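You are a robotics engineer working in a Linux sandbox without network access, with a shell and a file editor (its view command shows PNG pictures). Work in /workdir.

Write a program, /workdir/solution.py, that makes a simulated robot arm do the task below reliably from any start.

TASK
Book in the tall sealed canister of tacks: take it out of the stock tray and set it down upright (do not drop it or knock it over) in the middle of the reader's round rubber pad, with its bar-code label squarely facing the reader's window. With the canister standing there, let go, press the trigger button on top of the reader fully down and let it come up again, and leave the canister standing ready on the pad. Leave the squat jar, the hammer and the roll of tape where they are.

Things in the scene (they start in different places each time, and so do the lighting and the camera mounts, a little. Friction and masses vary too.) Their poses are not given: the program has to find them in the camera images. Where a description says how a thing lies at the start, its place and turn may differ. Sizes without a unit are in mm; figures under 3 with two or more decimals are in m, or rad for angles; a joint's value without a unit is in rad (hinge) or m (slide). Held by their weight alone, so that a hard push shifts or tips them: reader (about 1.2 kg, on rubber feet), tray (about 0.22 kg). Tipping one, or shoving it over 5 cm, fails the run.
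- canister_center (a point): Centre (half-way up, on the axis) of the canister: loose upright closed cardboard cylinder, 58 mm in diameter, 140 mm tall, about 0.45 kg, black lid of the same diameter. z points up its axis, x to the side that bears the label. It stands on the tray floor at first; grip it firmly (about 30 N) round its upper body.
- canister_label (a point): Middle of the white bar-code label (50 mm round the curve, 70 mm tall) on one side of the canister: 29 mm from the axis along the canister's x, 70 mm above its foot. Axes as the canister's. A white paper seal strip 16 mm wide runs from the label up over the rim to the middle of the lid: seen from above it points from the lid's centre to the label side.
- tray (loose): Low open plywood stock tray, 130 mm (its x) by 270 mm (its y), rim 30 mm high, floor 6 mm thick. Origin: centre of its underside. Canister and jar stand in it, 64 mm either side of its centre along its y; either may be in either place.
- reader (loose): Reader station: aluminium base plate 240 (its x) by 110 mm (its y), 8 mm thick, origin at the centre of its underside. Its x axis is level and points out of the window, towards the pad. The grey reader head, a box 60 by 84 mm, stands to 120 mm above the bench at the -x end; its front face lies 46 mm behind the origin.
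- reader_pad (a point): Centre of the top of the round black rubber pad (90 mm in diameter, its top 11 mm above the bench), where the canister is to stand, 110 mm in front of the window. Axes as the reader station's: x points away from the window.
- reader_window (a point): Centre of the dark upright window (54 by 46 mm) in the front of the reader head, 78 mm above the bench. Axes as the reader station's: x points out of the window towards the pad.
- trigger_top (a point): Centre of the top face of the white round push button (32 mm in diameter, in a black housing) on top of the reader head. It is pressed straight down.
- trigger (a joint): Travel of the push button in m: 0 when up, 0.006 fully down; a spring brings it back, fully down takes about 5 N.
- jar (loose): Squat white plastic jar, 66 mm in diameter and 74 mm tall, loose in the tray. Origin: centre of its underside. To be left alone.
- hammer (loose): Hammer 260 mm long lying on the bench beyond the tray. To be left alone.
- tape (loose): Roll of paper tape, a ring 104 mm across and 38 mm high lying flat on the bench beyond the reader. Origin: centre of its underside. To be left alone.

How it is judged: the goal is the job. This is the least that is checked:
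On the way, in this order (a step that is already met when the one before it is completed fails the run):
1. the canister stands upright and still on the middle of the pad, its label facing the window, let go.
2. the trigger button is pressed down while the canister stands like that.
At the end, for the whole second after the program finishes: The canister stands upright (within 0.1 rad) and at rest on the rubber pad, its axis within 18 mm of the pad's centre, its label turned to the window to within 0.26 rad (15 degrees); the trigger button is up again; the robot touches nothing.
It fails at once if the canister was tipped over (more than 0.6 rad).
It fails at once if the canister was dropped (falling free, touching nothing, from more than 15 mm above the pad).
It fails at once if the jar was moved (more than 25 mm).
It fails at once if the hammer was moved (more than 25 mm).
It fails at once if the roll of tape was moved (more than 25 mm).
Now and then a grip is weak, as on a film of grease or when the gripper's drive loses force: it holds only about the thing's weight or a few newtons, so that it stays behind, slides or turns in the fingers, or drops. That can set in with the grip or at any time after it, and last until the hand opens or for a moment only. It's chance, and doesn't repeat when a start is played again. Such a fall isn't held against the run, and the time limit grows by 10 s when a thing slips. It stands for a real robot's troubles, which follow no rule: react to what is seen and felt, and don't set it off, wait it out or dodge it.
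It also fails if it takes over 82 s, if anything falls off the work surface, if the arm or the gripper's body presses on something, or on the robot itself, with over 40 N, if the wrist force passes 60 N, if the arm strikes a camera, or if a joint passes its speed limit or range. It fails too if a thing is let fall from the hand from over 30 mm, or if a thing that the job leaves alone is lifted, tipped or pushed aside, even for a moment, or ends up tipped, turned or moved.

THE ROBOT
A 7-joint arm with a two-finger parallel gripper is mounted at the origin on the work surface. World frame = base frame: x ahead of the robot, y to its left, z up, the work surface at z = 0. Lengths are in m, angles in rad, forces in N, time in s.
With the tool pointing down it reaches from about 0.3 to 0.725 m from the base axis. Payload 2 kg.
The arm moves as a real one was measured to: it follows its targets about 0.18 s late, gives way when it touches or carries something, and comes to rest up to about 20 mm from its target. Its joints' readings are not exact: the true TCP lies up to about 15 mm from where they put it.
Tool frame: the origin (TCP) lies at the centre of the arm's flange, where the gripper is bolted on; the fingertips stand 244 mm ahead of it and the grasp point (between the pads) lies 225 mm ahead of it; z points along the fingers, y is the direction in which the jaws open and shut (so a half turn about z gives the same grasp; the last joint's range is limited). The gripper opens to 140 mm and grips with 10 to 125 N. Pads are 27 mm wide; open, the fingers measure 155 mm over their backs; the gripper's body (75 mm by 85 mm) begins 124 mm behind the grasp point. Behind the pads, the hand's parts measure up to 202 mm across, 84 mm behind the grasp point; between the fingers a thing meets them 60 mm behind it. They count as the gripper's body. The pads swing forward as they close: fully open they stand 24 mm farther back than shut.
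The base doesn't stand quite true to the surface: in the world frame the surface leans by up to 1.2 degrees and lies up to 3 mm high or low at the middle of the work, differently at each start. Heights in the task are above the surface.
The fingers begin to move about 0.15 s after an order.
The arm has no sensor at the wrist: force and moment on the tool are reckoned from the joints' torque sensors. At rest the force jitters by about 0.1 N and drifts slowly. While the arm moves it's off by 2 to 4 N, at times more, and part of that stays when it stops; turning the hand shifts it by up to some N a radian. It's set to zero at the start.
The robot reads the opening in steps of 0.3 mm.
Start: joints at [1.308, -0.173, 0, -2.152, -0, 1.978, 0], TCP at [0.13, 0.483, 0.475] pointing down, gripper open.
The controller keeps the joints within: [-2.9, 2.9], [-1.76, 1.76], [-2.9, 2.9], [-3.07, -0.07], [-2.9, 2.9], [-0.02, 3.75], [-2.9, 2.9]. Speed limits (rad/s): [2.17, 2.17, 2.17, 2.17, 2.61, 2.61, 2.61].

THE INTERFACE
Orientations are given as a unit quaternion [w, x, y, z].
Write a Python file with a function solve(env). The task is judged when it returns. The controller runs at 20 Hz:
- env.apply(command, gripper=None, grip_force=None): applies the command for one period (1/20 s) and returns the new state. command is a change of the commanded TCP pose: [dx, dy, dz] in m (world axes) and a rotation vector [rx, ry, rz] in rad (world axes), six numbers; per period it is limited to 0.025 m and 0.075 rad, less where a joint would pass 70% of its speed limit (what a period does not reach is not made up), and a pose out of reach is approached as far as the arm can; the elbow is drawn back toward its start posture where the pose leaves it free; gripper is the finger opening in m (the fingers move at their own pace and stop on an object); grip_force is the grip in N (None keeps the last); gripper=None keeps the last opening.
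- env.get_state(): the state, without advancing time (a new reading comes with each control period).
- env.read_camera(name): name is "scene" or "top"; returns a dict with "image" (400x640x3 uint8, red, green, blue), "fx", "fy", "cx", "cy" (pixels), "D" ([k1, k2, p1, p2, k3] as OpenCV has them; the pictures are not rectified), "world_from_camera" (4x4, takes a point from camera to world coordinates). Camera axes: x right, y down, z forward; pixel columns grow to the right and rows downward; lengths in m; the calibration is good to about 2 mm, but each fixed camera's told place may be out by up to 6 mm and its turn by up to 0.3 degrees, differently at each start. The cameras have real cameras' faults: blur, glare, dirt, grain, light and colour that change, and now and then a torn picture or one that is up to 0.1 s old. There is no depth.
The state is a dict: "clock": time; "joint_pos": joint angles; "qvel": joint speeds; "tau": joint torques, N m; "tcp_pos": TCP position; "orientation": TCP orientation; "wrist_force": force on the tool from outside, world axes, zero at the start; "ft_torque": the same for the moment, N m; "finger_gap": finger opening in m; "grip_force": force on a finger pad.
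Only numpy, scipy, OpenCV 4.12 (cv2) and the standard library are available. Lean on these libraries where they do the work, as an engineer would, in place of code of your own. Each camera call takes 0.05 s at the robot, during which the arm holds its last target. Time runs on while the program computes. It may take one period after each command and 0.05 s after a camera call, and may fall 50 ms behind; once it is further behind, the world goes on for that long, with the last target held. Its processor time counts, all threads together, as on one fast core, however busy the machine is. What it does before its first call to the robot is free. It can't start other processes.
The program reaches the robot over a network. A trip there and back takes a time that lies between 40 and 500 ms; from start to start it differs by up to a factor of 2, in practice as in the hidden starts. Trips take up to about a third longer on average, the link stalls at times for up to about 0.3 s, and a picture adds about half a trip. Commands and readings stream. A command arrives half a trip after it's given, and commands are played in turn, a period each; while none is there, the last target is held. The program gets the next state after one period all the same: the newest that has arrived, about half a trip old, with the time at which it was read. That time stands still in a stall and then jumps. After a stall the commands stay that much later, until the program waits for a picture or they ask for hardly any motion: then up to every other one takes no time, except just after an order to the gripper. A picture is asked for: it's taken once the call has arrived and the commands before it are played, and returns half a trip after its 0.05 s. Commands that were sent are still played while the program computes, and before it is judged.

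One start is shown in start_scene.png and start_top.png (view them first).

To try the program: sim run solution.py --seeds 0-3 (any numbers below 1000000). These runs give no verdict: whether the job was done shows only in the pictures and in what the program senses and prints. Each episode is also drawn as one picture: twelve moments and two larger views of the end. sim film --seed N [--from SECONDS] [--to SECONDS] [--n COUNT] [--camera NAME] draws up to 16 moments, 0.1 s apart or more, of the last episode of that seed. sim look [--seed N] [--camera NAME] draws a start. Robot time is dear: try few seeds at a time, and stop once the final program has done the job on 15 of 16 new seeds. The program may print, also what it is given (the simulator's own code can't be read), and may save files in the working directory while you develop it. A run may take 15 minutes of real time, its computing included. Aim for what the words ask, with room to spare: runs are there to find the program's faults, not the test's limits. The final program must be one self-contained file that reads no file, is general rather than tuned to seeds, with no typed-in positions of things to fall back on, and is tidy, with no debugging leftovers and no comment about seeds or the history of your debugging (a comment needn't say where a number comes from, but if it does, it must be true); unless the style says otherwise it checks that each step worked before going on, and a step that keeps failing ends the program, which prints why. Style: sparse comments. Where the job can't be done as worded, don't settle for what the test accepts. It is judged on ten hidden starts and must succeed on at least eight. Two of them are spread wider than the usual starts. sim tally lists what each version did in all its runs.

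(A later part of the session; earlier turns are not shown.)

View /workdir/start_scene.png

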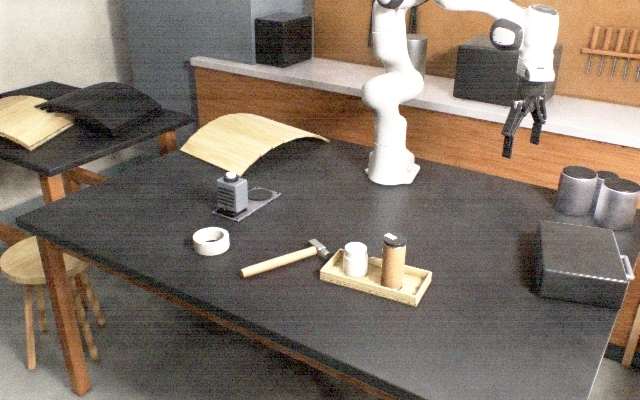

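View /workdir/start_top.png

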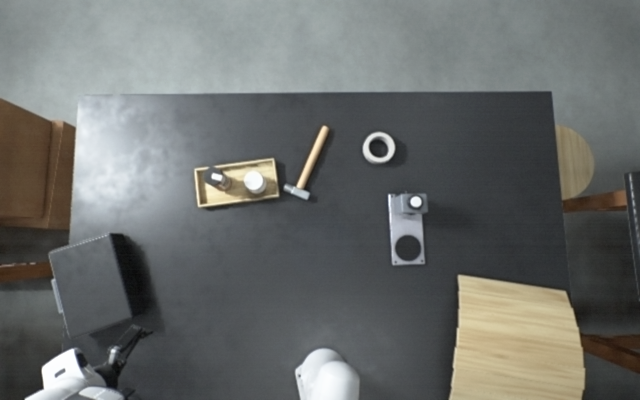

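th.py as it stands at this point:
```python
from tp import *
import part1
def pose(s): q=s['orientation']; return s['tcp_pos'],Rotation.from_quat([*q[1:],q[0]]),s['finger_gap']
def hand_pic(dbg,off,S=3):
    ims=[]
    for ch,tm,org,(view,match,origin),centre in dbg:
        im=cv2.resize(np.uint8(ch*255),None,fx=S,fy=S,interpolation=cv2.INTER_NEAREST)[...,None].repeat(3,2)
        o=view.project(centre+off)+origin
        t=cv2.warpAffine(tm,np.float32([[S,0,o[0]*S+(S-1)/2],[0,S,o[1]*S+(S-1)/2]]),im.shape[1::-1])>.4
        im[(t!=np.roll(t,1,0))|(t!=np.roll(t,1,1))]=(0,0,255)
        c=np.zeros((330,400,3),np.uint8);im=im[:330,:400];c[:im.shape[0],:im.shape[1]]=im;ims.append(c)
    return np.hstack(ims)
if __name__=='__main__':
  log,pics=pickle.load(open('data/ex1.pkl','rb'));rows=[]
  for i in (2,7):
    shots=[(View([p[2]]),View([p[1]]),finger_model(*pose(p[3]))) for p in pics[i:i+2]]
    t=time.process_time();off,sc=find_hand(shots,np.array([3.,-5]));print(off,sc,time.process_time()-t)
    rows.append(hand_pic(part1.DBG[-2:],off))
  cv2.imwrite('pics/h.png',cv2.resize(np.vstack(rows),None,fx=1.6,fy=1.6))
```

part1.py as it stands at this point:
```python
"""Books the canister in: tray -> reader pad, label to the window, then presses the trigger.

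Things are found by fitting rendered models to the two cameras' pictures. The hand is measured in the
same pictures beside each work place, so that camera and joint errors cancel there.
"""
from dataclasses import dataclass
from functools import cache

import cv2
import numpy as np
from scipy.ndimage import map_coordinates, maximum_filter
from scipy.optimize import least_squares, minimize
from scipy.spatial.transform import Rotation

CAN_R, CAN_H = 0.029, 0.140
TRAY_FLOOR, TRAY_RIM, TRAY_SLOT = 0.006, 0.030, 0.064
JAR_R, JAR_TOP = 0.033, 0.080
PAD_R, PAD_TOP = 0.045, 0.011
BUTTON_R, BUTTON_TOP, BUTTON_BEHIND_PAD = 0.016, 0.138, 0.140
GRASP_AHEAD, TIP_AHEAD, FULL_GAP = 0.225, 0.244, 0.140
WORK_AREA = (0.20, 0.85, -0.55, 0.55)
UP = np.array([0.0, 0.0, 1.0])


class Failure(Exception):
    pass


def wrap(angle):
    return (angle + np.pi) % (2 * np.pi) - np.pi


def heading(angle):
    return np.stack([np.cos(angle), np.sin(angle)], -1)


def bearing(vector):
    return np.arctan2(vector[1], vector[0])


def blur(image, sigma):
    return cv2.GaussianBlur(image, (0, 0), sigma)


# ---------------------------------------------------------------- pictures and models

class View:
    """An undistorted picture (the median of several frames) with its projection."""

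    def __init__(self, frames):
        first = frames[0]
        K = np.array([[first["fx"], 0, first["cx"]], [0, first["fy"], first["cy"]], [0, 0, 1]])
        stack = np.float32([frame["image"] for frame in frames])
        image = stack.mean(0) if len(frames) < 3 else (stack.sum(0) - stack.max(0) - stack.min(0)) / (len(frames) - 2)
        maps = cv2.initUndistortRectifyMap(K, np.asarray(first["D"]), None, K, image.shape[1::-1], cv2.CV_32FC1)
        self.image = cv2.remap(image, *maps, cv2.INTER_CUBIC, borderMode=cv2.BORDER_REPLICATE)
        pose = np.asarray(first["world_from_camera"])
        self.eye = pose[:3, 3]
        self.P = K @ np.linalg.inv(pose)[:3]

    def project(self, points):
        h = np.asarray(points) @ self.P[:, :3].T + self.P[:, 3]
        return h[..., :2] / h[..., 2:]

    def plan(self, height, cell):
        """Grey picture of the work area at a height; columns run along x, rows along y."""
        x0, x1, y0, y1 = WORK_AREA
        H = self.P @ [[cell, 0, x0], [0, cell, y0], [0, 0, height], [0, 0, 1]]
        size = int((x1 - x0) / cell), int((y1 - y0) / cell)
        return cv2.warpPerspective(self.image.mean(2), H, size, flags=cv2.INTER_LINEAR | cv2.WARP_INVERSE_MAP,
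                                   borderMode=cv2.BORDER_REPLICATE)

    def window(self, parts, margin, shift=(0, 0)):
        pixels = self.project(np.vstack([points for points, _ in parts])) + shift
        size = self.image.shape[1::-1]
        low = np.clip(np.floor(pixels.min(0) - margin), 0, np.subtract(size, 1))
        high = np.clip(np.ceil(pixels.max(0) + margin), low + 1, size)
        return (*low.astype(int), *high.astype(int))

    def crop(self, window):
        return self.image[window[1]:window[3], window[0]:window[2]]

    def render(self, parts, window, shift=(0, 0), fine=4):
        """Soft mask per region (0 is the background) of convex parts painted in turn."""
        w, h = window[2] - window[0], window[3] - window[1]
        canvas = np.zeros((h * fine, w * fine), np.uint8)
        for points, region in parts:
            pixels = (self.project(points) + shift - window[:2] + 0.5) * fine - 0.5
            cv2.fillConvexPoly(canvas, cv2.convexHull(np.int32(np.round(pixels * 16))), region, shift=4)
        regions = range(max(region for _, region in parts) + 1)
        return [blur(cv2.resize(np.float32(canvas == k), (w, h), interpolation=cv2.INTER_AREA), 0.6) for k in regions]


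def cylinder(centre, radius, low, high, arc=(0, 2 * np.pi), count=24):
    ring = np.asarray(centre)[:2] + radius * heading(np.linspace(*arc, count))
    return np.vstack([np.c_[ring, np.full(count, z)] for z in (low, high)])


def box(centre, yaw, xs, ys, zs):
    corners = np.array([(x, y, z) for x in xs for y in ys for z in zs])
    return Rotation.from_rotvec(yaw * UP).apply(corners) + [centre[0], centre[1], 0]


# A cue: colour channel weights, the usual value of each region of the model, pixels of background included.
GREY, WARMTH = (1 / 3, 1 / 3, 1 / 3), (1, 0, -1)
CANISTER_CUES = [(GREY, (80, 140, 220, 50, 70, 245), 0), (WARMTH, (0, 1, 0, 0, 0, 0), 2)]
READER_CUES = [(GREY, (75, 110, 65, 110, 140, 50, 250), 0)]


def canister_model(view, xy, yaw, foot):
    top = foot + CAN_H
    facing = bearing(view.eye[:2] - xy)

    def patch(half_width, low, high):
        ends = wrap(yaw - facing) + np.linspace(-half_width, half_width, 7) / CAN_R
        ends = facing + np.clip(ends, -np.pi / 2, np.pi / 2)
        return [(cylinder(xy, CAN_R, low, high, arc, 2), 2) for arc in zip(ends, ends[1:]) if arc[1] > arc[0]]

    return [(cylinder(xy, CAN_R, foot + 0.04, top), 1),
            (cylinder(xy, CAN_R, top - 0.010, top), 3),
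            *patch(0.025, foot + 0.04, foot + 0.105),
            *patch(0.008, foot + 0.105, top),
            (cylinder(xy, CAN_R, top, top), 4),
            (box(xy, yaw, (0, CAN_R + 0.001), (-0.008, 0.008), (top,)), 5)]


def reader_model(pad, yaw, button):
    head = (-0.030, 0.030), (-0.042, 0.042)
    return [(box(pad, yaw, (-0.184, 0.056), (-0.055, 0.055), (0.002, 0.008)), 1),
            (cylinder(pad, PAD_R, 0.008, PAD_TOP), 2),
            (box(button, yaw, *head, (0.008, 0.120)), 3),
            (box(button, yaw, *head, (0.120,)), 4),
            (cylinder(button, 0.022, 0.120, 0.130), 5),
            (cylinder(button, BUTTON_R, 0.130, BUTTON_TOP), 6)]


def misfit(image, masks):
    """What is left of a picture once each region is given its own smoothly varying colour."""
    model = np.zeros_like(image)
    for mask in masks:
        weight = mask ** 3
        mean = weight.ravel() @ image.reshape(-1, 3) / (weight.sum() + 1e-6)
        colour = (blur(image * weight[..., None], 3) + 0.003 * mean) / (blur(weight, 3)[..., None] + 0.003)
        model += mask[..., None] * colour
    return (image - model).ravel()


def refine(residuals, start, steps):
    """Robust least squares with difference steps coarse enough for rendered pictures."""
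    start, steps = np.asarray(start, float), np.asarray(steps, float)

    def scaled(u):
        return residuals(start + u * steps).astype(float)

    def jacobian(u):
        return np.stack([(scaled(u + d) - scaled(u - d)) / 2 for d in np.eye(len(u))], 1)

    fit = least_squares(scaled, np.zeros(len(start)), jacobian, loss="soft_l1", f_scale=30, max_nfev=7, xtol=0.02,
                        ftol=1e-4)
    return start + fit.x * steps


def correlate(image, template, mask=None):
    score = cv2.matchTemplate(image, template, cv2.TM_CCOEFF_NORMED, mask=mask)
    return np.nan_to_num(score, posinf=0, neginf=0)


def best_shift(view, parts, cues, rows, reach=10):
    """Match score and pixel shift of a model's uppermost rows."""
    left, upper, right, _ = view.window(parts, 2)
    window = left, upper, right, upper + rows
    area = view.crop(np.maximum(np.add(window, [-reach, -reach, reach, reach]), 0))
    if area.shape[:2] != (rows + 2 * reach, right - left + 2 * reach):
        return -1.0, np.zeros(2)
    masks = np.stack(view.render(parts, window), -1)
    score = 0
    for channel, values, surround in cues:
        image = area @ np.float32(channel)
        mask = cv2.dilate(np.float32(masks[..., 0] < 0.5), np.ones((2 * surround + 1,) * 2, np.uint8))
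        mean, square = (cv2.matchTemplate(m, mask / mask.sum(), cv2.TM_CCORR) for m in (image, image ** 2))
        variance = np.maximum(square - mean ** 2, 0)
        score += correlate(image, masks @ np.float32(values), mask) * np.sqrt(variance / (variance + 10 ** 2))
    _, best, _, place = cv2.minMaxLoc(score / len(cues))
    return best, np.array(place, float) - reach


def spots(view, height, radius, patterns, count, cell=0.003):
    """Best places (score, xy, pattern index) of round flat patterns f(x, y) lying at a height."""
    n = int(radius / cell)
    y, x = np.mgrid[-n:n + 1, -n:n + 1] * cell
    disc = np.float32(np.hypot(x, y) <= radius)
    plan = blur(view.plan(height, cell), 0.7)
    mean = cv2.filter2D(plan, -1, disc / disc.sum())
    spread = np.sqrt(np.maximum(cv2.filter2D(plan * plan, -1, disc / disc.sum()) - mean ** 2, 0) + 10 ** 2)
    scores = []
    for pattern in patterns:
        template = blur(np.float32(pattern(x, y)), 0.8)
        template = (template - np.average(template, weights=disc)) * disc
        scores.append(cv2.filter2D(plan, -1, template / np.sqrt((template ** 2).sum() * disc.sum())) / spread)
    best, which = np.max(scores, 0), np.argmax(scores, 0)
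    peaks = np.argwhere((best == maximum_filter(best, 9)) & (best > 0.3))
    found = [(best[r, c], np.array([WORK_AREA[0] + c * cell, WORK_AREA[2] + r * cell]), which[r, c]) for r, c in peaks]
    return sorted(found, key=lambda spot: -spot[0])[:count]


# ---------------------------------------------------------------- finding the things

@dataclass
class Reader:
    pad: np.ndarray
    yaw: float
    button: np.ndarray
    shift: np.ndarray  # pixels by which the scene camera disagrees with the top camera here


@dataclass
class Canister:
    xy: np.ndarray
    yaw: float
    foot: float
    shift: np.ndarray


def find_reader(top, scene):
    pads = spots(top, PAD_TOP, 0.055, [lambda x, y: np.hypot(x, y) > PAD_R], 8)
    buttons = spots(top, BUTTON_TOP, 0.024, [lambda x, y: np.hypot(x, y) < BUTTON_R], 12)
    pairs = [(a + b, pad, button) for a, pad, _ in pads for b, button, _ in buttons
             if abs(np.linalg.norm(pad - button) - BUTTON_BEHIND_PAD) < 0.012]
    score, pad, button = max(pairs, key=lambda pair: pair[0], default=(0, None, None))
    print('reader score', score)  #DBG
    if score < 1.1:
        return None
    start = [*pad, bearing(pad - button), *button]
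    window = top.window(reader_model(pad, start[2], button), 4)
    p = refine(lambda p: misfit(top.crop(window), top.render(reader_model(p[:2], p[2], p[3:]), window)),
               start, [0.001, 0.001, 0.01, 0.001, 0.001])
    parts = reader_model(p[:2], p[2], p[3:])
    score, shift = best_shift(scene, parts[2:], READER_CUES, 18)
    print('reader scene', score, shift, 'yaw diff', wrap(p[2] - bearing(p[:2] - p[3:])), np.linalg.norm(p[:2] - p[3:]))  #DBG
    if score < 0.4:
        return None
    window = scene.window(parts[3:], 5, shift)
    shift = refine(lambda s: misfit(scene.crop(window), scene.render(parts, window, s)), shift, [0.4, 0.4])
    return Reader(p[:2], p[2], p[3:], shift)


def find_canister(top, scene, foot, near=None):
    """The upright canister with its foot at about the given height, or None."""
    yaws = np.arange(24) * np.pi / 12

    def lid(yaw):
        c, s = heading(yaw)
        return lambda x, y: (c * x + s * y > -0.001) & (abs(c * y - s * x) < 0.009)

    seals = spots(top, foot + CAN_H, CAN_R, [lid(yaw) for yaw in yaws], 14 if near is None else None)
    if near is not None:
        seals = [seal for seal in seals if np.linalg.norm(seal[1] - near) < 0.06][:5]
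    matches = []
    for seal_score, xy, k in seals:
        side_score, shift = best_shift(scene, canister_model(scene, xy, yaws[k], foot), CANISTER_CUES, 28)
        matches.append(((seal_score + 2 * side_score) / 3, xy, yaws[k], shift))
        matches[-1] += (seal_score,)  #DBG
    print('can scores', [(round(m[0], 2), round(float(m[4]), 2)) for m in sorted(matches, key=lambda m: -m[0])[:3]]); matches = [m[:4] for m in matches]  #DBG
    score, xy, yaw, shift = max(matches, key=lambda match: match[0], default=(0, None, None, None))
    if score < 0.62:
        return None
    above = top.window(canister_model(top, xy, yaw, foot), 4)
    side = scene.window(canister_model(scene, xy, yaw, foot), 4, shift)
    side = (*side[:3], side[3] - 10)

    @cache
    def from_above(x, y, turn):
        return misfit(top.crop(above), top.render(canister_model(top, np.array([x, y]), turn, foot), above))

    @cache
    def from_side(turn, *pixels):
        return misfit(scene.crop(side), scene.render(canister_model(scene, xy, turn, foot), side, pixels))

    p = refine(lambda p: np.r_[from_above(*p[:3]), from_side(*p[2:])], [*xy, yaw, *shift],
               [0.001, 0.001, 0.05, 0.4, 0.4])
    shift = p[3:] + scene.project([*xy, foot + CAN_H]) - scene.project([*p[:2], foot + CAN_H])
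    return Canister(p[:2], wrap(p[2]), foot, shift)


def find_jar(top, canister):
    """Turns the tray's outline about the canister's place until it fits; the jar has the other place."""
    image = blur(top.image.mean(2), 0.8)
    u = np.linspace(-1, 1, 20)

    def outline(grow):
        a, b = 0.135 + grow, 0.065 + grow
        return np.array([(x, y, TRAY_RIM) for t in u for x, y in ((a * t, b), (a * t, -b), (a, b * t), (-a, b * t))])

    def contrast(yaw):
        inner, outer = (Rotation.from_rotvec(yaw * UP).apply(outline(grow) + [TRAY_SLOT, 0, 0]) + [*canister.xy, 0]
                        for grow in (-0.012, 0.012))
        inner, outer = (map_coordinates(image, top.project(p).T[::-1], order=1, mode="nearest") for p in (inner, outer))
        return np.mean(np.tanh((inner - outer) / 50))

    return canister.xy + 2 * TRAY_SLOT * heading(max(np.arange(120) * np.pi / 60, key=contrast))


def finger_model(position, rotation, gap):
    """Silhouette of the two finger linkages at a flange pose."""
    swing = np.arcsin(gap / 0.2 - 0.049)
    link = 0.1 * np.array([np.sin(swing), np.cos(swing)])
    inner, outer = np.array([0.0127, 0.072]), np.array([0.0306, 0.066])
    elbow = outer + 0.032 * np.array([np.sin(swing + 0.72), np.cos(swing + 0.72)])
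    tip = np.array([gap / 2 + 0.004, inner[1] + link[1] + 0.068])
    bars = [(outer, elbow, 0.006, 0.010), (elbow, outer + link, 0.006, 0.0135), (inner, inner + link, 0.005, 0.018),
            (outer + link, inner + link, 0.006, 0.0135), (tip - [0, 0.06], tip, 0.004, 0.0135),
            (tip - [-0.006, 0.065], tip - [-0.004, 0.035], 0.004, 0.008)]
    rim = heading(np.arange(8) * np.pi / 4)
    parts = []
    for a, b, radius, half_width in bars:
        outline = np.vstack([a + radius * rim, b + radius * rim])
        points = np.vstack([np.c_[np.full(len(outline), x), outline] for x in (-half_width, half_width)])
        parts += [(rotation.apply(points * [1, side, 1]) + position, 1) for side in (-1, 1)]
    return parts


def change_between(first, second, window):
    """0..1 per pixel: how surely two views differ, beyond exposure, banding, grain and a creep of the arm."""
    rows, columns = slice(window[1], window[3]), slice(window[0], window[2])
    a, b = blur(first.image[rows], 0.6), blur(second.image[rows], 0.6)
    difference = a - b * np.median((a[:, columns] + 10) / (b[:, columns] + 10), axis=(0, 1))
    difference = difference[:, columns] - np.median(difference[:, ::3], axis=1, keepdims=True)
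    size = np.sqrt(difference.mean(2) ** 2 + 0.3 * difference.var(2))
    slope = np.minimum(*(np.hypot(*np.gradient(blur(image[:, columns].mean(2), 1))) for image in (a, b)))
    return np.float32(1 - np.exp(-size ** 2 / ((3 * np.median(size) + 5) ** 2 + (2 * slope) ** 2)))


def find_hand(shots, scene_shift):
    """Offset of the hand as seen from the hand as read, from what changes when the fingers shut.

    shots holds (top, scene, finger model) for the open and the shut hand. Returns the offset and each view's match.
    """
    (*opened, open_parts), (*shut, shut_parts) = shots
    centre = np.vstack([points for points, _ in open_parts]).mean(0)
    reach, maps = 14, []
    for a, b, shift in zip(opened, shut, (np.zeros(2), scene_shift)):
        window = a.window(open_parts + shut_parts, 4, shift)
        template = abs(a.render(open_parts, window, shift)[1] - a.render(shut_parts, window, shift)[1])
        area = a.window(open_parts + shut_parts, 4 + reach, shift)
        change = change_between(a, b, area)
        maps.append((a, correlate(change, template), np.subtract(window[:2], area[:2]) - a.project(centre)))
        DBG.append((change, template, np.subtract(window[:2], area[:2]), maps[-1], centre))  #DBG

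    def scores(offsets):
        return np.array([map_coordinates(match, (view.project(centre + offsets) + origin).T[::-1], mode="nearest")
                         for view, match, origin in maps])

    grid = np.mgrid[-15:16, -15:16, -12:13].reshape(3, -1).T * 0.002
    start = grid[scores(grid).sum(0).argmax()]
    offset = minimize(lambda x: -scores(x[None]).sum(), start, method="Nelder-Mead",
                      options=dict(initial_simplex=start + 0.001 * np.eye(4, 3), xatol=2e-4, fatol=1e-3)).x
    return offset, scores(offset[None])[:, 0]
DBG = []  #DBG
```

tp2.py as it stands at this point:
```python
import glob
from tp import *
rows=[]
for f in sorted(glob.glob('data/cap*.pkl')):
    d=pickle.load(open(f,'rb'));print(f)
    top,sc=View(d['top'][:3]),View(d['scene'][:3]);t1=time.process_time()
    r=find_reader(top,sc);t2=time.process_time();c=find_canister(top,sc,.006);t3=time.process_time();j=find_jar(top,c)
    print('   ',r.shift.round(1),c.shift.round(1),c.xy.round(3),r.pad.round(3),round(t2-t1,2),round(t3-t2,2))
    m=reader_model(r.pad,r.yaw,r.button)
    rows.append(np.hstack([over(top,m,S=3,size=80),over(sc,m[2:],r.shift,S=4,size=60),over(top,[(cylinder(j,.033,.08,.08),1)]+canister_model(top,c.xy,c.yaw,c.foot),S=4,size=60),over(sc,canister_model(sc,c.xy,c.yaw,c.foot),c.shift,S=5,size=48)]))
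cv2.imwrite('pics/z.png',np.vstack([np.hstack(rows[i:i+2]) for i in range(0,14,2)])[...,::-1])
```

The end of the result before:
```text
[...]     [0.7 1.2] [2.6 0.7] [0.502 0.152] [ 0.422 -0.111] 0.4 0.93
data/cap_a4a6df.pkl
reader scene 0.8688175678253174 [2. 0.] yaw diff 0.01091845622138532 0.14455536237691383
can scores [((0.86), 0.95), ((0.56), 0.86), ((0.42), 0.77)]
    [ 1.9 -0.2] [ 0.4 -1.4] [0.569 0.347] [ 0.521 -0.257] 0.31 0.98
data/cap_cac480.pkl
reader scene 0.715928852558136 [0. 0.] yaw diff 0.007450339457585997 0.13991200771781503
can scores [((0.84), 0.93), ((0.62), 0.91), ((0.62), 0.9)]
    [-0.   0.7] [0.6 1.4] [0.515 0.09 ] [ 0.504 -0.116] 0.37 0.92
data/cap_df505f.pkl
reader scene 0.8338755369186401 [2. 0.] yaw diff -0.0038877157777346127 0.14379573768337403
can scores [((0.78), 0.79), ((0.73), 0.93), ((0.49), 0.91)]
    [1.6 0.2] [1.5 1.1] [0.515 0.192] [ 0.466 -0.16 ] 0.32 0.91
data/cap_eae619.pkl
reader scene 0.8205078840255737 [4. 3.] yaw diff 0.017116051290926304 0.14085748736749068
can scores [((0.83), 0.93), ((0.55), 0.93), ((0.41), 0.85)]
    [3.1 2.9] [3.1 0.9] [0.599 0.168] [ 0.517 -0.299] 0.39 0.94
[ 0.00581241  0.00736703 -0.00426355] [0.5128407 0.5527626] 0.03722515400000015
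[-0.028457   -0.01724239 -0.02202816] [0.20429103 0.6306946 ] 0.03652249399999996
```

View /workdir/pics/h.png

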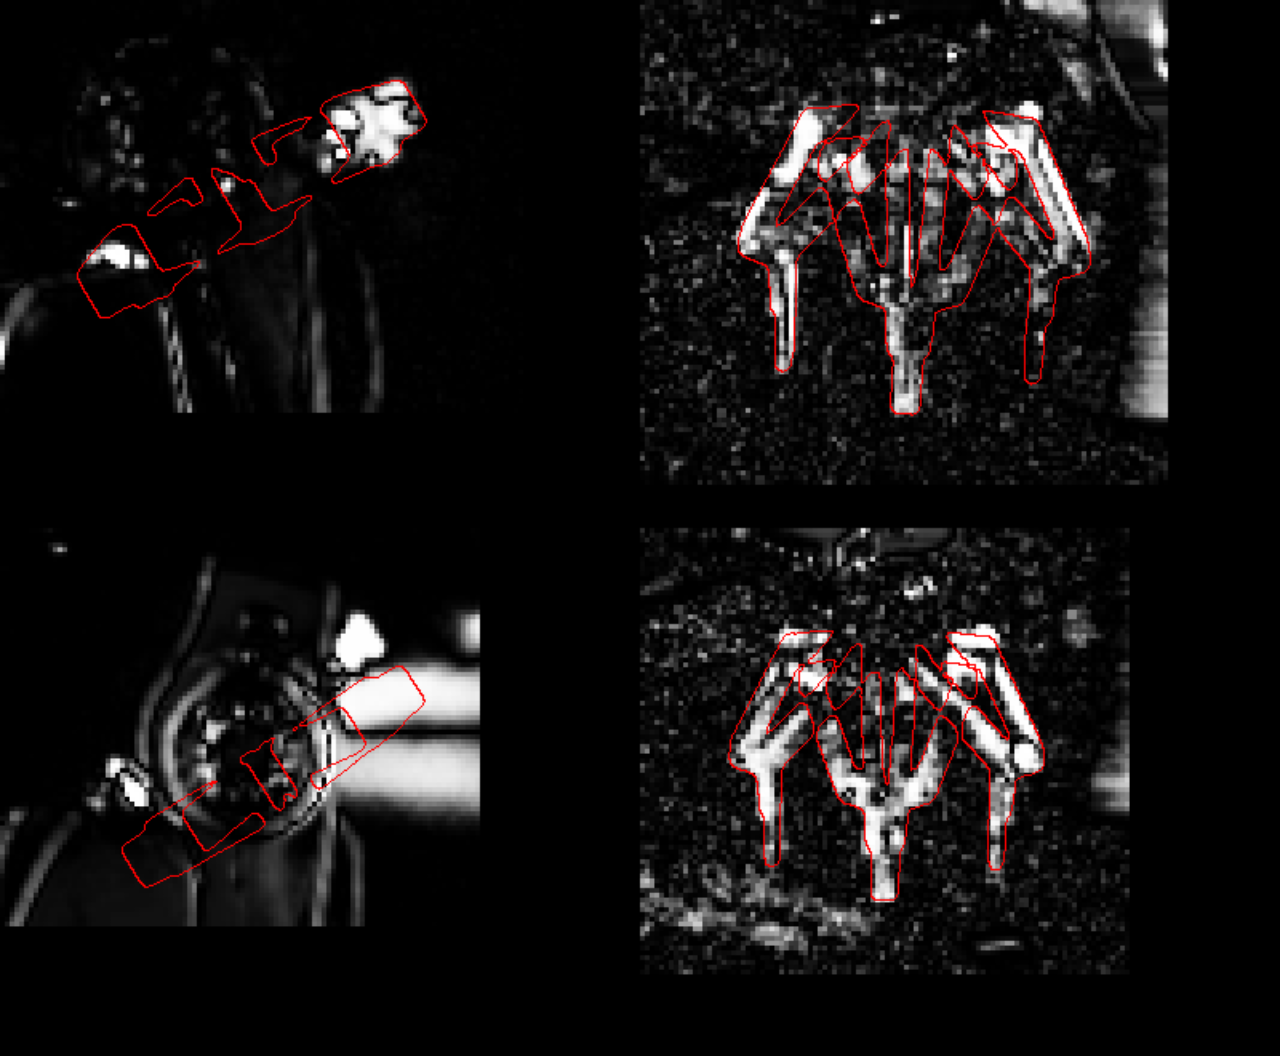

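```bash
cd /workdir; python3 - <<'E'
s=open('part1.py').read()
a=s.index('def find_canister');b=s.index('    above = top.window')
s=s[:a]+'''def fit_tray(top, xy):
    """How well a tray's outline fits round a canister at xy, and where that puts the jar."""
    along = np.linspace(-1, 1, 20)
    edge = np.r_[along + 1j, along - 1j, 1 + 1j * along, -1 + 1j * along]
    turns = np.exp(1j * np.arange(120) * np.pi / 60)
    grey, sides = top.image.mean(2), []
    for grow in (-0.012, 0.015):
        outline = np.outer(turns, TRAY_SLOT + edge.real * (0.135 + grow) + 1j * edge.imag * (0.065 + grow))
        points = np.stack([outline.real + xy[0], outline.imag + xy[1], np.full(outline.shape, TRAY_RIM)], -1)
        sides.append(map_coordinates(grey, np.moveaxis(top.project(points), -1, 0)[::-1], order=1, mode="nearest"))
    contrast = np.tanh((sides[0] - sides[1]) / 40).mean(1)
    return contrast.max(), xy + 2 * TRAY_SLOT * heading(np.angle(turns[contrast.argmax()]))


def find_canister(top, scene, foot, usual_shift, near=None):
    """The canister, upright with its foot at about the given height: near a place, or else in the tray."""
    yaws = np.arange(24) * np.pi / 12

    def lid(yaw):
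        c, s = heading(yaw)
        return lambda x, y: (c * x + s * y > -0.001) & (abs(c * y - s * x) < 0.009)

    area = WORK_AREA if near is None else np.repeat(near, 2) + [-0.12, 0.12, -0.12, 0.12]
    matches = []
    for seal_score, xy, k in spots(top, area, foot + CAN_H, CAN_R, [lid(yaw) for yaw in yaws], 20 if near is None else 10):
        if near is None and fit_tray(top, xy)[0] < 0.4:
            continue
        side_score, shift = best_shift(scene, canister_model(scene, xy, yaws[k], foot), CANISTER_CUES, 28)
        score = (seal_score + 2 * side_score) / 3 - 0.001 * np.sum((shift - usual_shift) ** 2)
        matches.append((score, xy, yaws[k], shift))
    print('  can scores', [(round(float(m[0]), 2), round(float(fit_tray(top, m[1])[0]), 2)) for m in sorted(matches, key=lambda m: -m[0])[:3]])  #DBG
    score, xy, yaw, shift = max(matches, key=lambda match: match[0], default=(0, None, None, None))
    if score < 0.55:
        return None
'''+s[b:]
a=s.index('def find_jar');b=s.index('def finger_model')
s=s[:a]+s[b:]
s=s.replace('def plan(self, height, cell):','def plan(self, area, height, cell):').replace('of the work area at a height','of an area at a height').replace('x0, x1, y0, y1 = WORK_AREA','x0, x1, y0, y1 = area')
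s=s.replace('def spots(view, height','def spots(view, area, height').replace('view.plan(height, cell)','view.plan(area, height, cell)').replace('[WORK_AREA[0] + c * cell, WORK_AREA[2] + r * cell]','[area[0] + c * cell, area[2] + r * cell]')
s=s.replace('spots(top, PAD_TOP','spots(top, WORK_AREA, PAD_TOP').replace('spots(top, BUTTON_TOP','spots(top, WORK_AREA, BUTTON_TOP')
s=s.replace("window = a.window(open_parts + shut_parts, 4, shift)","window = a.window(open_parts + shut_parts, 6, shift)").replace("4 + reach, shift)","6 + reach, shift)")
s=s.replace("correlate(change, template), np.sub","correlate(change - blur(change, 4), template - blur(template, 4)),\n                     np.sub")
a=s.index('    grid = np.mgrid[-15');b=s.index('DBG = []')
s=s[:a]+'''    def cost(offsets):
        return 0.02 * np.sum((offsets / 0.01) ** 2, 1) - scores(offsets).sum(0)

    grid = np.mgrid[-15:16, -15:16, -12:13].reshape(3, -1).T * 0.002
    start = grid[cost(grid).argmin()]
    offset = minimize(lambda x: -scores(x[None]).sum(), start, method="Nelder-Mead",
                      options=dict(initial_simplex=start + 0.001 * np.eye(4, 3), xatol=2e-4, fatol=1e-3)).x
    return offset, scores(offset[None])[:, 0]


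def find_slide(scene, site, state):
    """How far the canister hangs below where it was gripped, or None if it isn't between the fingers."""
    position, rotation = flange_pose(state)
    position = position + site.offset
    centre = position + rotation.apply([0, 0, GRASP_AHEAD])
    foot = centre[2] + GRIP_DEPTH - CAN_H
    fingers = finger_model(position, rotation, state["finger_gap"])
    in_front = [(points, 2) for points, _ in fingers if (points.mean(0) - centre)[:2] @ (scene.eye - centre)[:2] > 0]
    window = scene.window([(cylinder(centre, CAN_R, foot + 0.085, foot + CAN_H + 0.02), 1)], 4, site.shift)
    warmth = scene.crop(window) @ np.float32(WARMTH)
    slides, scores = np.arange(-0.012, 0.05, 0.003), []
    for slide in slides:
        top = foot + CAN_H - slide
        parts = [(cylinder(centre, CAN_R, foot, top - 0.010), 1), (cylinder(centre, CAN_R, top - 0.010, top), 3)]
        body = scene.render(parts + in_front, window, site.shift)[1]
        scores.append(correlate(warmth, body).item())
    print('  slide', slides[np.argmax(scores)].round(3), np.round(max(scores), 2))  #DBG
    return slides[np.argmax(scores)] if max(scores) > 0.3 else None
'''+s[b:]
s=s.replace("WORK_AREA = (","GRIP_DEPTH, GRIP_FORCE = 0.042, 30\nCARRY_FOOT, HOVER = 0.050, 0.205\nTIME_LIMIT, PERIOD = 82, 0.05\nWORK_AREA = (")
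s=s.replace('''def blur(''','''def flange_pose(state):
    return np.asarray(state["tcp_pos"]), Rotation.from_quat(np.roll(state["orientation"], -1))


def blur(''',1)
s=s.replace('''@dataclass
class Canister''','''@dataclass
class Site:
    xy: np.ndarray
    shift: np.ndarray
    offset: np.ndarray  # the hand as seen minus the hand as read


@dataclass
class Canister''')
s=s.replace("from dataclasses","from collections import deque\nfrom dataclasses").replace("(the median of several frames)","(several frames merged)")
open('part1.py','w').write(s)
E
cat > part2.py <<'E'


# ---------------------------------------------------------------- moving the arm

class Arm:
    """Steers the grasp point with the fingers down, and trims out what friction and load leave over."""

    def __init__(self, env):
        self.env = env
        self.state = env.get_state()
        self.sent = flange_pose(self.state)
        self.goal = np.r_[self.position, bearing(self.sent[1].apply([1, 0, 0]))]
        self.trim = np.zeros(6)
        self.goals = deque(maxlen=14)
        self.recent = deque([self.state], maxlen=12)

    @property
    def position(self):
        return grasp_point(self.state)

    def lift_force(self, count=4):
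        return np.mean([state["wrist_force"][2] for state in list(self.recent)[-count:]])

    def error(self):
        """Position and turn error, not counting the lag behind the goals of the last moments."""
        low, high = np.min(self.goals, 0), np.max(self.goals, 0)
        rotation = flange_pose(self.state)[1]
        yaw = self.goal[3] + wrap(bearing(rotation.apply([1, 0, 0])) - self.goal[3])
        pose = np.r_[self.position, yaw]
        error = np.clip(pose, low, high) - pose
        return np.r_[error[:3], np.cross(rotation.apply(UP), -UP)[:2], error[3]]

    def step(self, goal=None, trim=1, gap=None, force=None):
        if goal is not None:
            self.goal = np.array(goal, float)
        self.goals.append(self.goal)
        limit = np.repeat([0.025, 0.07], 3)
        self.trim += 1.5 * PERIOD * np.multiply(trim, np.clip(self.error(), -limit / 3, limit / 3))
        self.trim = np.clip(self.trim, -limit, limit)
        rotation = Rotation.from_rotvec(self.trim[3:]) * Rotation.from_euler("xz", [np.pi, self.goal[3]])
        position = self.goal[:3] + self.trim[:3] - rotation.apply(GRASP_AHEAD * UP)
        command = np.r_[position - self.sent[0], (rotation * self.sent[1].inv()).as_rotvec()]
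        self.state = self.env.apply(command, gripper=gap, grip_force=force)
        self.sent = position, rotation
        self.recent.append(self.state)
        LOG.append((self.goal, self.trim.copy(), self.state))  #DBG

    def follow(self, path, speed, alarm=None, gap=None):
        """Runs smoothly through rows of (x, y, z, yaw). Returns False if the alarm stopped it."""
        path = np.vstack([self.goal, path])
        legs = np.diff(path, axis=0)
        wrist = np.diff(path[:, 3] - np.arctan2(path[:, 1], path[:, 0]))
        times = np.max([np.linalg.norm(legs[:, :3], axis=1) / speed, abs(legs[:, 3]) / 1.3, abs(wrist) / 1.6], 0)
        times = np.r_[0, np.cumsum(times + 1e-6)]
        ramp = 10
        pace = np.convolve(np.ones(int(np.ceil(times[-1] / PERIOD))), np.hanning(ramp + 2)[1:-1])
        for t in np.cumsum(pace) / pace.sum() * times[-1]:
            self.step([np.interp(t, times, column) for column in path.T], gap=gap)
            gap = None
            if alarm and alarm():
                return False
        return True

    def move(self, position, yaw=None, speed=0.15, **options):
        return self.follow([[*position, self.goal[3] if yaw is None else yaw]], speed, **options)

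    def swing(self, position, yaw, **options):
        """Moves round the base rather than across it."""
        ends = np.array([[bearing(p), np.hypot(*p[:2]), *p[2:]] for p in (self.goal, [*position, yaw])])
        polar = np.linspace(*ends, 20)
        self.follow(np.c_[heading(polar[:, 0]) * polar[:, 1:2], polar[:, 2:]], 0.42, **options)

    def still(self):
        states = list(self.recent)[-4:]
        fresh = states[-1]["clock"] - states[0]["clock"] > 0.1
        return fresh and np.linalg.norm(grasp_point(states[-1]) - grasp_point(states[0])) < 0.0004

    def rest(self, alarm=None):
        """Waits for the arm to catch up and stand."""
        for tick in range(50):
            self.step(trim=0)
            if alarm and alarm():
                return False
            if tick >= 5 and self.still() and np.linalg.norm(self.position - self.goal[:3]) < 0.025:
                break
        return True

    def settle(self, tolerance=0.002, alarm=None):
        for _ in range(50):
            self.step()
            if alarm and alarm():
                return False
            miss = self.position - self.goal[:3]
            if np.hypot(*miss[:2]) < tolerance and abs(miss[2]) < 0.004 and abs(self.error()[3:]).max() < 0.02:
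                break
        return True

    def touch(self, lowest, force, speed):
        """Goes down until the tool is pushed up by a force. Returns False if nothing is met."""
        base = self.lift_force(8)
        while self.position[2] > lowest and self.goal[2] > lowest - 0.03:
            pushed = self.lift_force(2) - base
            if pushed > force:
                return True
            self.step(self.goal - [0, 0, speed * PERIOD, 0], trim=np.array([1, 1, 0, 1, 1, 1]) * (pushed < 2))
        return False

    def fingers(self, gap, force=None):
        """Orders an opening and waits until the fingers have stopped. Returns the opening reached."""
        start = self.state["finger_gap"]
        self.step(trim=0, gap=gap, force=force)
        for _ in range(45):
            self.step(trim=0)
            before, now = self.recent[-4], self.state
            stopped = abs(now["finger_gap"] - before["finger_gap"]) < 0.0005 and now["clock"] - before["clock"] > 0.1
            if abs(now["finger_gap"] - gap) < 0.001 or (stopped and abs(now["finger_gap"] - start) > 0.003):
                break
        return self.state["finger_gap"]

    def look(self, camera, count=1):
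        frames = [self.env.read_camera(camera) for _ in range(count)]
        self.state = self.env.get_state()
        PICS.append((camera, frames, self.state))  #DBG
        return View(frames)


def grasp_point(state):
    position, rotation = flange_pose(state)
    return position + rotation.apply(GRASP_AHEAD * UP)


def plan_route(start, end, obstacles):
    """The shortest gentle curve that keeps clear of round obstacles (xy, radius) and of the robot's base."""
    t = np.linspace(0, 1, 30)[:, None, None]
    bends = (start + end) / 2 + np.mgrid[-20:21, -20:21].reshape(2, -1).T * 0.02
    curves = (1 - t) ** 2 * start + 2 * t * (1 - t) * bends + t ** 2 * end
    cost = np.linalg.norm(np.diff(curves, axis=0), axis=2).sum(0) + 0.01 * np.linalg.norm(bends - (start + end) / 2, axis=1)
    for xy, radius in [*obstacles, (np.zeros(2), 0.31)]:
        cost += 50 * np.maximum(radius - np.linalg.norm(curves - xy, axis=2).min(0), 0)
    return curves[:, cost.argmin()]


# ---------------------------------------------------------------- the job

class Job:
    def __init__(self, env):
        self.arm = Arm(env)
        self.deadline = TIME_LIMIT
        self.sites = []

    def say(self, text):
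        print(f"[{self.arm.state['clock']:5.1f} s] {text}")

    def time_left(self):
        return self.deadline - self.arm.state["clock"]

    def survey(self):
        for _ in range(3):
            top, scene = self.arm.look("top", 3), self.arm.look("scene", 3)
            self.reader = find_reader(top, scene)
            canister = self.reader and find_canister(top, scene, TRAY_FLOOR, self.reader.shift)
            if canister:
                self.top_eye, self.scene_eye = top.eye[:2], scene.eye[:2]
                self.jar = fit_tray(top, canister.xy)[1]
                self.tray = (canister.xy + self.jar) / 2, bearing(self.jar - canister.xy)
                print('  ', self.reader, canister)  #DBG
                return canister
        raise Failure("the reader and the canister were not both found in the pictures")

    def site_at(self, xy, shift):
        """Measures the hand above a place, unless that was done close by."""
        for site in self.sites:
            if np.linalg.norm(site.xy - xy) < 0.08:
                return site
        arm = self.arm
        broadside = bearing(self.scene_eye - xy)
        # Turn one finger out from under the wrist, towards the top camera.
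        turn = np.clip(wrap(2 * (bearing(self.top_eye - xy) - np.pi / 2 - broadside)) / 2, -0.7, 0.7)
        for extra in (0, -0.5 * np.sign(turn), 0.4 * np.sign(turn)):
            arm.swing([*xy, HOVER], broadside + turn + extra, gap=FULL_GAP)
            arm.rest()
            shots = []
            for gap in (FULL_GAP, 0):
                arm.fingers(gap)
                views = arm.look("top"), arm.look("scene")
                shots.append((*views, finger_model(*flange_pose(arm.state), arm.state["finger_gap"])))
            offset, scores = find_hand(shots, shift)
            self.say(f"hand {np.round(offset * 1e3, 1)} {scores.round(2)}")  #DBG
            if scores[0] > 0.12 and scores[1] > 0.25:
                self.sites.append(Site(xy, shift, offset))
                return self.sites[-1]
        raise Failure("the fingers could not be made out in the pictures")

    def choose_grip(self, canister):
        """Hand yaw for gripping and for setting down. The jaws shut along the scene camera's line of
        sight, which leaves the direction that it measures best across the narrow pads."""
        turn = wrap(self.reader.yaw + np.pi - canister.yaw)
        across = bearing(self.scene_eye - canister.xy) + np.pi / 2
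        options = [(yaw, yaw + turn + laps) for yaw in (across, across - np.pi) for laps in (0, -2 * np.pi, 2 * np.pi)]
        options = [(a, b) for a, b in options
                   if abs(bearing(canister.xy) - a) < 2.7 and abs(bearing(self.reader.pad) - b) < 2.7]
        return min(options, key=lambda o: 2 * abs(o[1] - o[0]) + abs(o[0] - self.arm.goal[3]))

    def grip(self, canister, site, yaw):
        arm = self.arm
        target = np.r_[canister.xy, canister.foot + CAN_H - GRIP_DEPTH] - site.offset
        arm.swing(target + (GRIP_DEPTH + 0.045) * UP, yaw, gap=0.12)
        arm.settle(0.005)
        base = arm.lift_force()
        if not arm.move(target, speed=0.08, alarm=lambda: arm.lift_force(2) - base > 8):
            return False
        arm.settle()
        arm.fingers(0.075)
        self.empty_force = arm.lift_force()
        gap = arm.fingers(0.03, GRIP_FORCE)
        self.say(f"grip {gap:.4f} {arm.state['grip_force']:.1f} miss {np.round((arm.position - target) * 1e3, 1)}")  #DBG
        return abs(gap - 2 * CAN_R) < 0.006

    def hangs_well(self, site):
        arm = self.arm
        if abs(arm.state["finger_gap"] - 2 * CAN_R) > 0.006:
            return False
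        weight = self.empty_force - arm.lift_force()
        slide = find_slide(arm.look("scene"), site, arm.state)
        self.say(f"weight {weight:.1f} slide {slide} grip {arm.state['grip_force']:.1f}")  #DBG
        return weight > 2.5 if slide is None else slide < 0.011

    def carry(self, canister, site, yaw):
        """Lifts the canister just over the tray's rim and takes it above the pad. False if it slipped."""
        arm, reader = self.arm, self.reader
        height = CAN_H - GRIP_DEPTH + CARRY_FOOT
        arm.move([*arm.goal[:2], height - site.offset[2]], speed=0.08)
        arm.rest()
        if not self.hangs_well(site):
            return False
        route = plan_route(canister.xy, reader.pad, [(self.jar, JAR_R + CAN_R + 0.035), (reader.button, 0.115)])
        share = np.r_[0, np.cumsum(np.linalg.norm(np.diff(route, axis=0), axis=1) + 1e-6)]
        share /= share[-1]
        offsets = site.offset + np.outer(share, self.station.offset - site.offset)
        path = np.c_[np.c_[route, np.full(len(route), height)] - offsets, arm.goal[3] + share * (yaw - arm.goal[3])]
        while len(path):
            loaded = arm.lift_force()

            def slipping():
                return arm.lift_force(5) - loaded > 3 or abs(arm.state["finger_gap"] - 2 * CAN_R) > 0.006

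            if arm.follow(path, 0.16, alarm=slipping) and arm.rest(alarm=slipping):
                break
            # The arm ran on while the news travelled: go back to where the load was lost.
            k = np.linalg.norm(path[:, :3] - grasp_point(arm.recent[-5]), axis=1).argmin()
            self.say("the load changed")
            arm.follow(path[k:k + 1], 0.16)
            arm.rest()
            here = Site(route[k], site.shift + share[k] * (self.station.shift - site.shift), offsets[k])
            if not self.hangs_well(here) or self.time_left() < 10:
                return False
            path, route, share, offsets = path[k + 1:], route[k + 1:], share[k + 1:], offsets[k + 1:]
        return True

    def nearest_site(self):
        return min(self.sites, key=lambda site: np.linalg.norm(site.xy - self.arm.position[:2]))

    def floor_at(self, xy):
        if np.linalg.norm(xy - self.reader.pad) < PAD_R + CAN_R:
            return PAD_TOP
        inside = Rotation.from_rotvec(-self.tray[1] * UP).apply([*(xy - self.tray[0]), 0])
        return TRAY_FLOOR if abs(inside[0]) < 0.135 and abs(inside[1]) < 0.065 else 0.0

    def set_down(self):
        """Lowers the canister until it is felt to stand."""
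        arm, offset = self.arm, self.nearest_site().offset
        standing = self.floor_at((arm.position + offset)[:2]) + CAN_H - GRIP_DEPTH - offset[2]
        base = arm.lift_force()

        def touching():
            return arm.lift_force(3) - base > 4

        if arm.move([*arm.goal[:2], standing + 0.014], speed=0.04, alarm=touching) and arm.settle(alarm=touching):
            self.say(f"lowering miss {np.round((arm.position - arm.goal[:3]) * 1e3, 1)}")  #DBG
            arm.touch(standing - 0.012, 4.5, 0.012)
        self.say(f"touch {np.round((arm.position[2] - standing) * 1e3, 1)} miss {np.round((arm.position - arm.goal[:3]) * 1e3, 1)}")  #DBG
        arm.move([*arm.goal[:2], max(arm.goal[2], arm.position[2] - 0.003)], speed=0.05)

    def let_go(self):
        arm = self.arm
        arm.fingers(0.12)
        arm.move([*arm.goal[:2], HOVER + 0.01], speed=0.2)

    def inspect(self, xy):
        """Takes the arm out of the way and finds the canister near a place."""
        arm = self.arm
        site = min(self.sites, key=lambda site: np.linalg.norm(site.xy - xy))
        aside = bearing(xy) + (0.55 if xy[1] < 0.05 else -0.6)
        arm.swing([*0.42 * heading(aside), HOVER + 0.03], np.clip(arm.goal[3], aside - 2, aside + 2))
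        for count in (2, 3):
            top, scene = arm.look("top", count), arm.look("scene", count)
            canister = find_canister(top, scene, self.floor_at(xy), site.shift, xy)
            if canister:
                return canister
        raise Failure("the canister is not standing where the hand left it; it may have fallen over")

    def misplacement(self, canister):
        return np.linalg.norm(canister.xy - self.reader.pad), abs(wrap(canister.yaw - self.reader.yaw - np.pi))

    def place(self, canister):
        arm = self.arm
        for _ in range(4):
            site = self.site_at(canister.xy, canister.shift)
            grip_yaw, place_yaw = self.choose_grip(canister)
            if not self.grip(canister, site, grip_yaw):
                self.say("the grip missed")
            else:
                if not self.carry(canister, site, place_yaw):
                    self.say("the canister slipped")
                    self.deadline = TIME_LIMIT + 10
                self.set_down()
            left_at = (arm.position + self.nearest_site().offset)[:2]
            self.let_go()
            canister = self.inspect(left_at)
            distance, turn = self.misplacement(canister)
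            self.say(f"the canister stands {distance * 1000:.0f} mm and {np.degrees(turn):.0f} degrees off")
            print('  ', np.round((canister.xy - self.reader.pad) * 1e3, 1), np.degrees(wrap(canister.yaw - self.reader.yaw - np.pi)), canister.shift - self.reader.shift)  #DBG
            if distance < 0.010 and turn < 0.14:
                return
            if self.time_left() < 26:
                if distance < 0.015 and turn < 0.22:
                    return
                break
        raise Failure("the canister could not be stood true on the pad")

    def press(self):
        arm = self.arm
        target = np.r_[self.reader.button, BUTTON_TOP + TIP_AHEAD - GRASP_AHEAD] - self.station.offset
        yaw = min(self.reader.yaw + np.pi * np.arange(-2, 3), key=lambda yaw: abs(yaw - bearing(target)))
        arm.swing([*target[:2], HOVER + 0.01], yaw, gap=0)
        arm.move(target + 0.012 * UP, speed=0.1)
        arm.settle()
        self.say(f"pressing {target[2]}")  #DBG
        arm.touch(target[2] - 0.018, 9, 0.010)
        for _ in range(10):
            arm.step(trim=0)
        self.say(f"pressed {np.round((arm.position - target) * 1e3, 1)} {arm.state['wrist_force']}")  #DBG
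        arm.move([*target[:2], HOVER + 0.01], speed=0.1)

    def run(self):
        canister = self.survey()
        self.station = self.site_at(self.reader.pad, self.reader.shift)
        self.place(canister)
        self.press()
        distance, turn = self.misplacement(self.inspect(self.reader.pad))
        self.say(f"done: the canister stands {distance * 1000:.0f} mm and {np.degrees(turn):.0f} degrees off")


def solve(env):
    job = Job(env)
    try:
        job.run()
    except Failure as failure:
        job.say(f"stopped: {failure}")
    finally:  #DBG
        import pickle, os; n = 'data/run_%s.pkl' % os.urandom(3).hex(); print(n); pickle.dump((LOG, PICS, DBG and [(a, b, c, (m[0].P, m[2]), e) for a, b, c, m, e in DBG]), open(n, 'wb'))  #DBG
LOG, PICS = [], []  #DBG
E
sed -i 's/c=find_canister(top,sc,.006)/c=find_canister(top,sc,.006,r.shift)/;s/j=find_jar(top,c)/j=fit_tray(top,c.xy)[1]/' tp2.py
OMP_NUM_THREADS=1 python3 tp2.py | grep -v "reader sc"; python3 th.py; cat part1.py part2.py > dev.py
```

```text
data/cap0.pkl
  can scores [(0.88, 0.8), (0.27, 0.41)]
    [-3.6  2. ] [-3.4  2.1] [0.492 0.093] [ 0.372 -0.237] 0.45 0.79
data/cap1.pkl
  can scores [(0.82, 0.46), (0.58, 0.48), (0.32, 0.48)]
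    [ 1.8 -2.9] [ 3.3 -5.3] [0.56  0.185] [ 0.369 -0.244] 0.36 0.9
data/cap_3466ce.pkl
  can scores [(0.79, 0.48), (0.2, 0.48), (0.08, 0.43)]
    [2.  0.1] [ 3.2 -2.4] [0.557 0.204] [ 0.394 -0.388] 0.42 0.83
data/cap_3b6613.pkl
  can scores [(0.77, 0.74), (0.3, 0.42), (0.15, 0.4)]
    [-2.6 -0.9] [-2.3  0.6] [0.486 0.264] [ 0.427 -0.294] 0.33 0.97
data/cap_57f47e.pkl
  can scores [(0.69, 0.74), (0.55, 0.5), (0.36, 0.63)]
    [-1.8  0.2] [-1.8 -0.5] [0.445 0.237] [ 0.462 -0.22 ] 0.42 0.85
data/cap_634208.pkl
  can scores [(0.89, 0.95), (0.31, 0.43), (0.25, 0.44)]
    [-1.  -0.2] [-0.8  2.2] [0.58  0.179] [ 0.356 -0.37 ] 0.33 0.92
data/cap_66f02e.pkl
  can scores [(0.83, 0.65), (0.44, 0.56), (0.31, 0.49)]
    [-0.2  0.4] [0.7 1.7] [0.527 0.3  ] [ 0.359 -0.298] 0.3 0.91
data/cap_74bbc0.pkl
  can scores [(0.79, 0.49), (0.3, 0.49), (0.26, 0.4)]
    [-1.6 -2. ] [-0.7 -2.5] [0.555 0.069] [ 0.522 -0.321] 0.36 0.85
data/cap_868027.pkl
  can scores [(0.43, 0.52), (0.13, 0.43)]
[ 0.00502098  0.00716867 -0.00509254] [0.20643148 0.40164852] 0.038349146000000056
[ 0.00967194  0.00638051 -0.00251555] [0.14384443 0.46790746] 0.03799298699999998
Traceback (most recent call last):
  File "/workdir/tp2.py", line 7, in <module>
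    r=find_reader(top,sc);t2=time.process_time();c=find_canister(top,sc,.006,r.shift);t3=time.process_time();j=fit_tray(top,c.xy)[1]
                                                                                                                            ^^^^
AttributeError: 'NoneType' object has no attribute 'xy'
```

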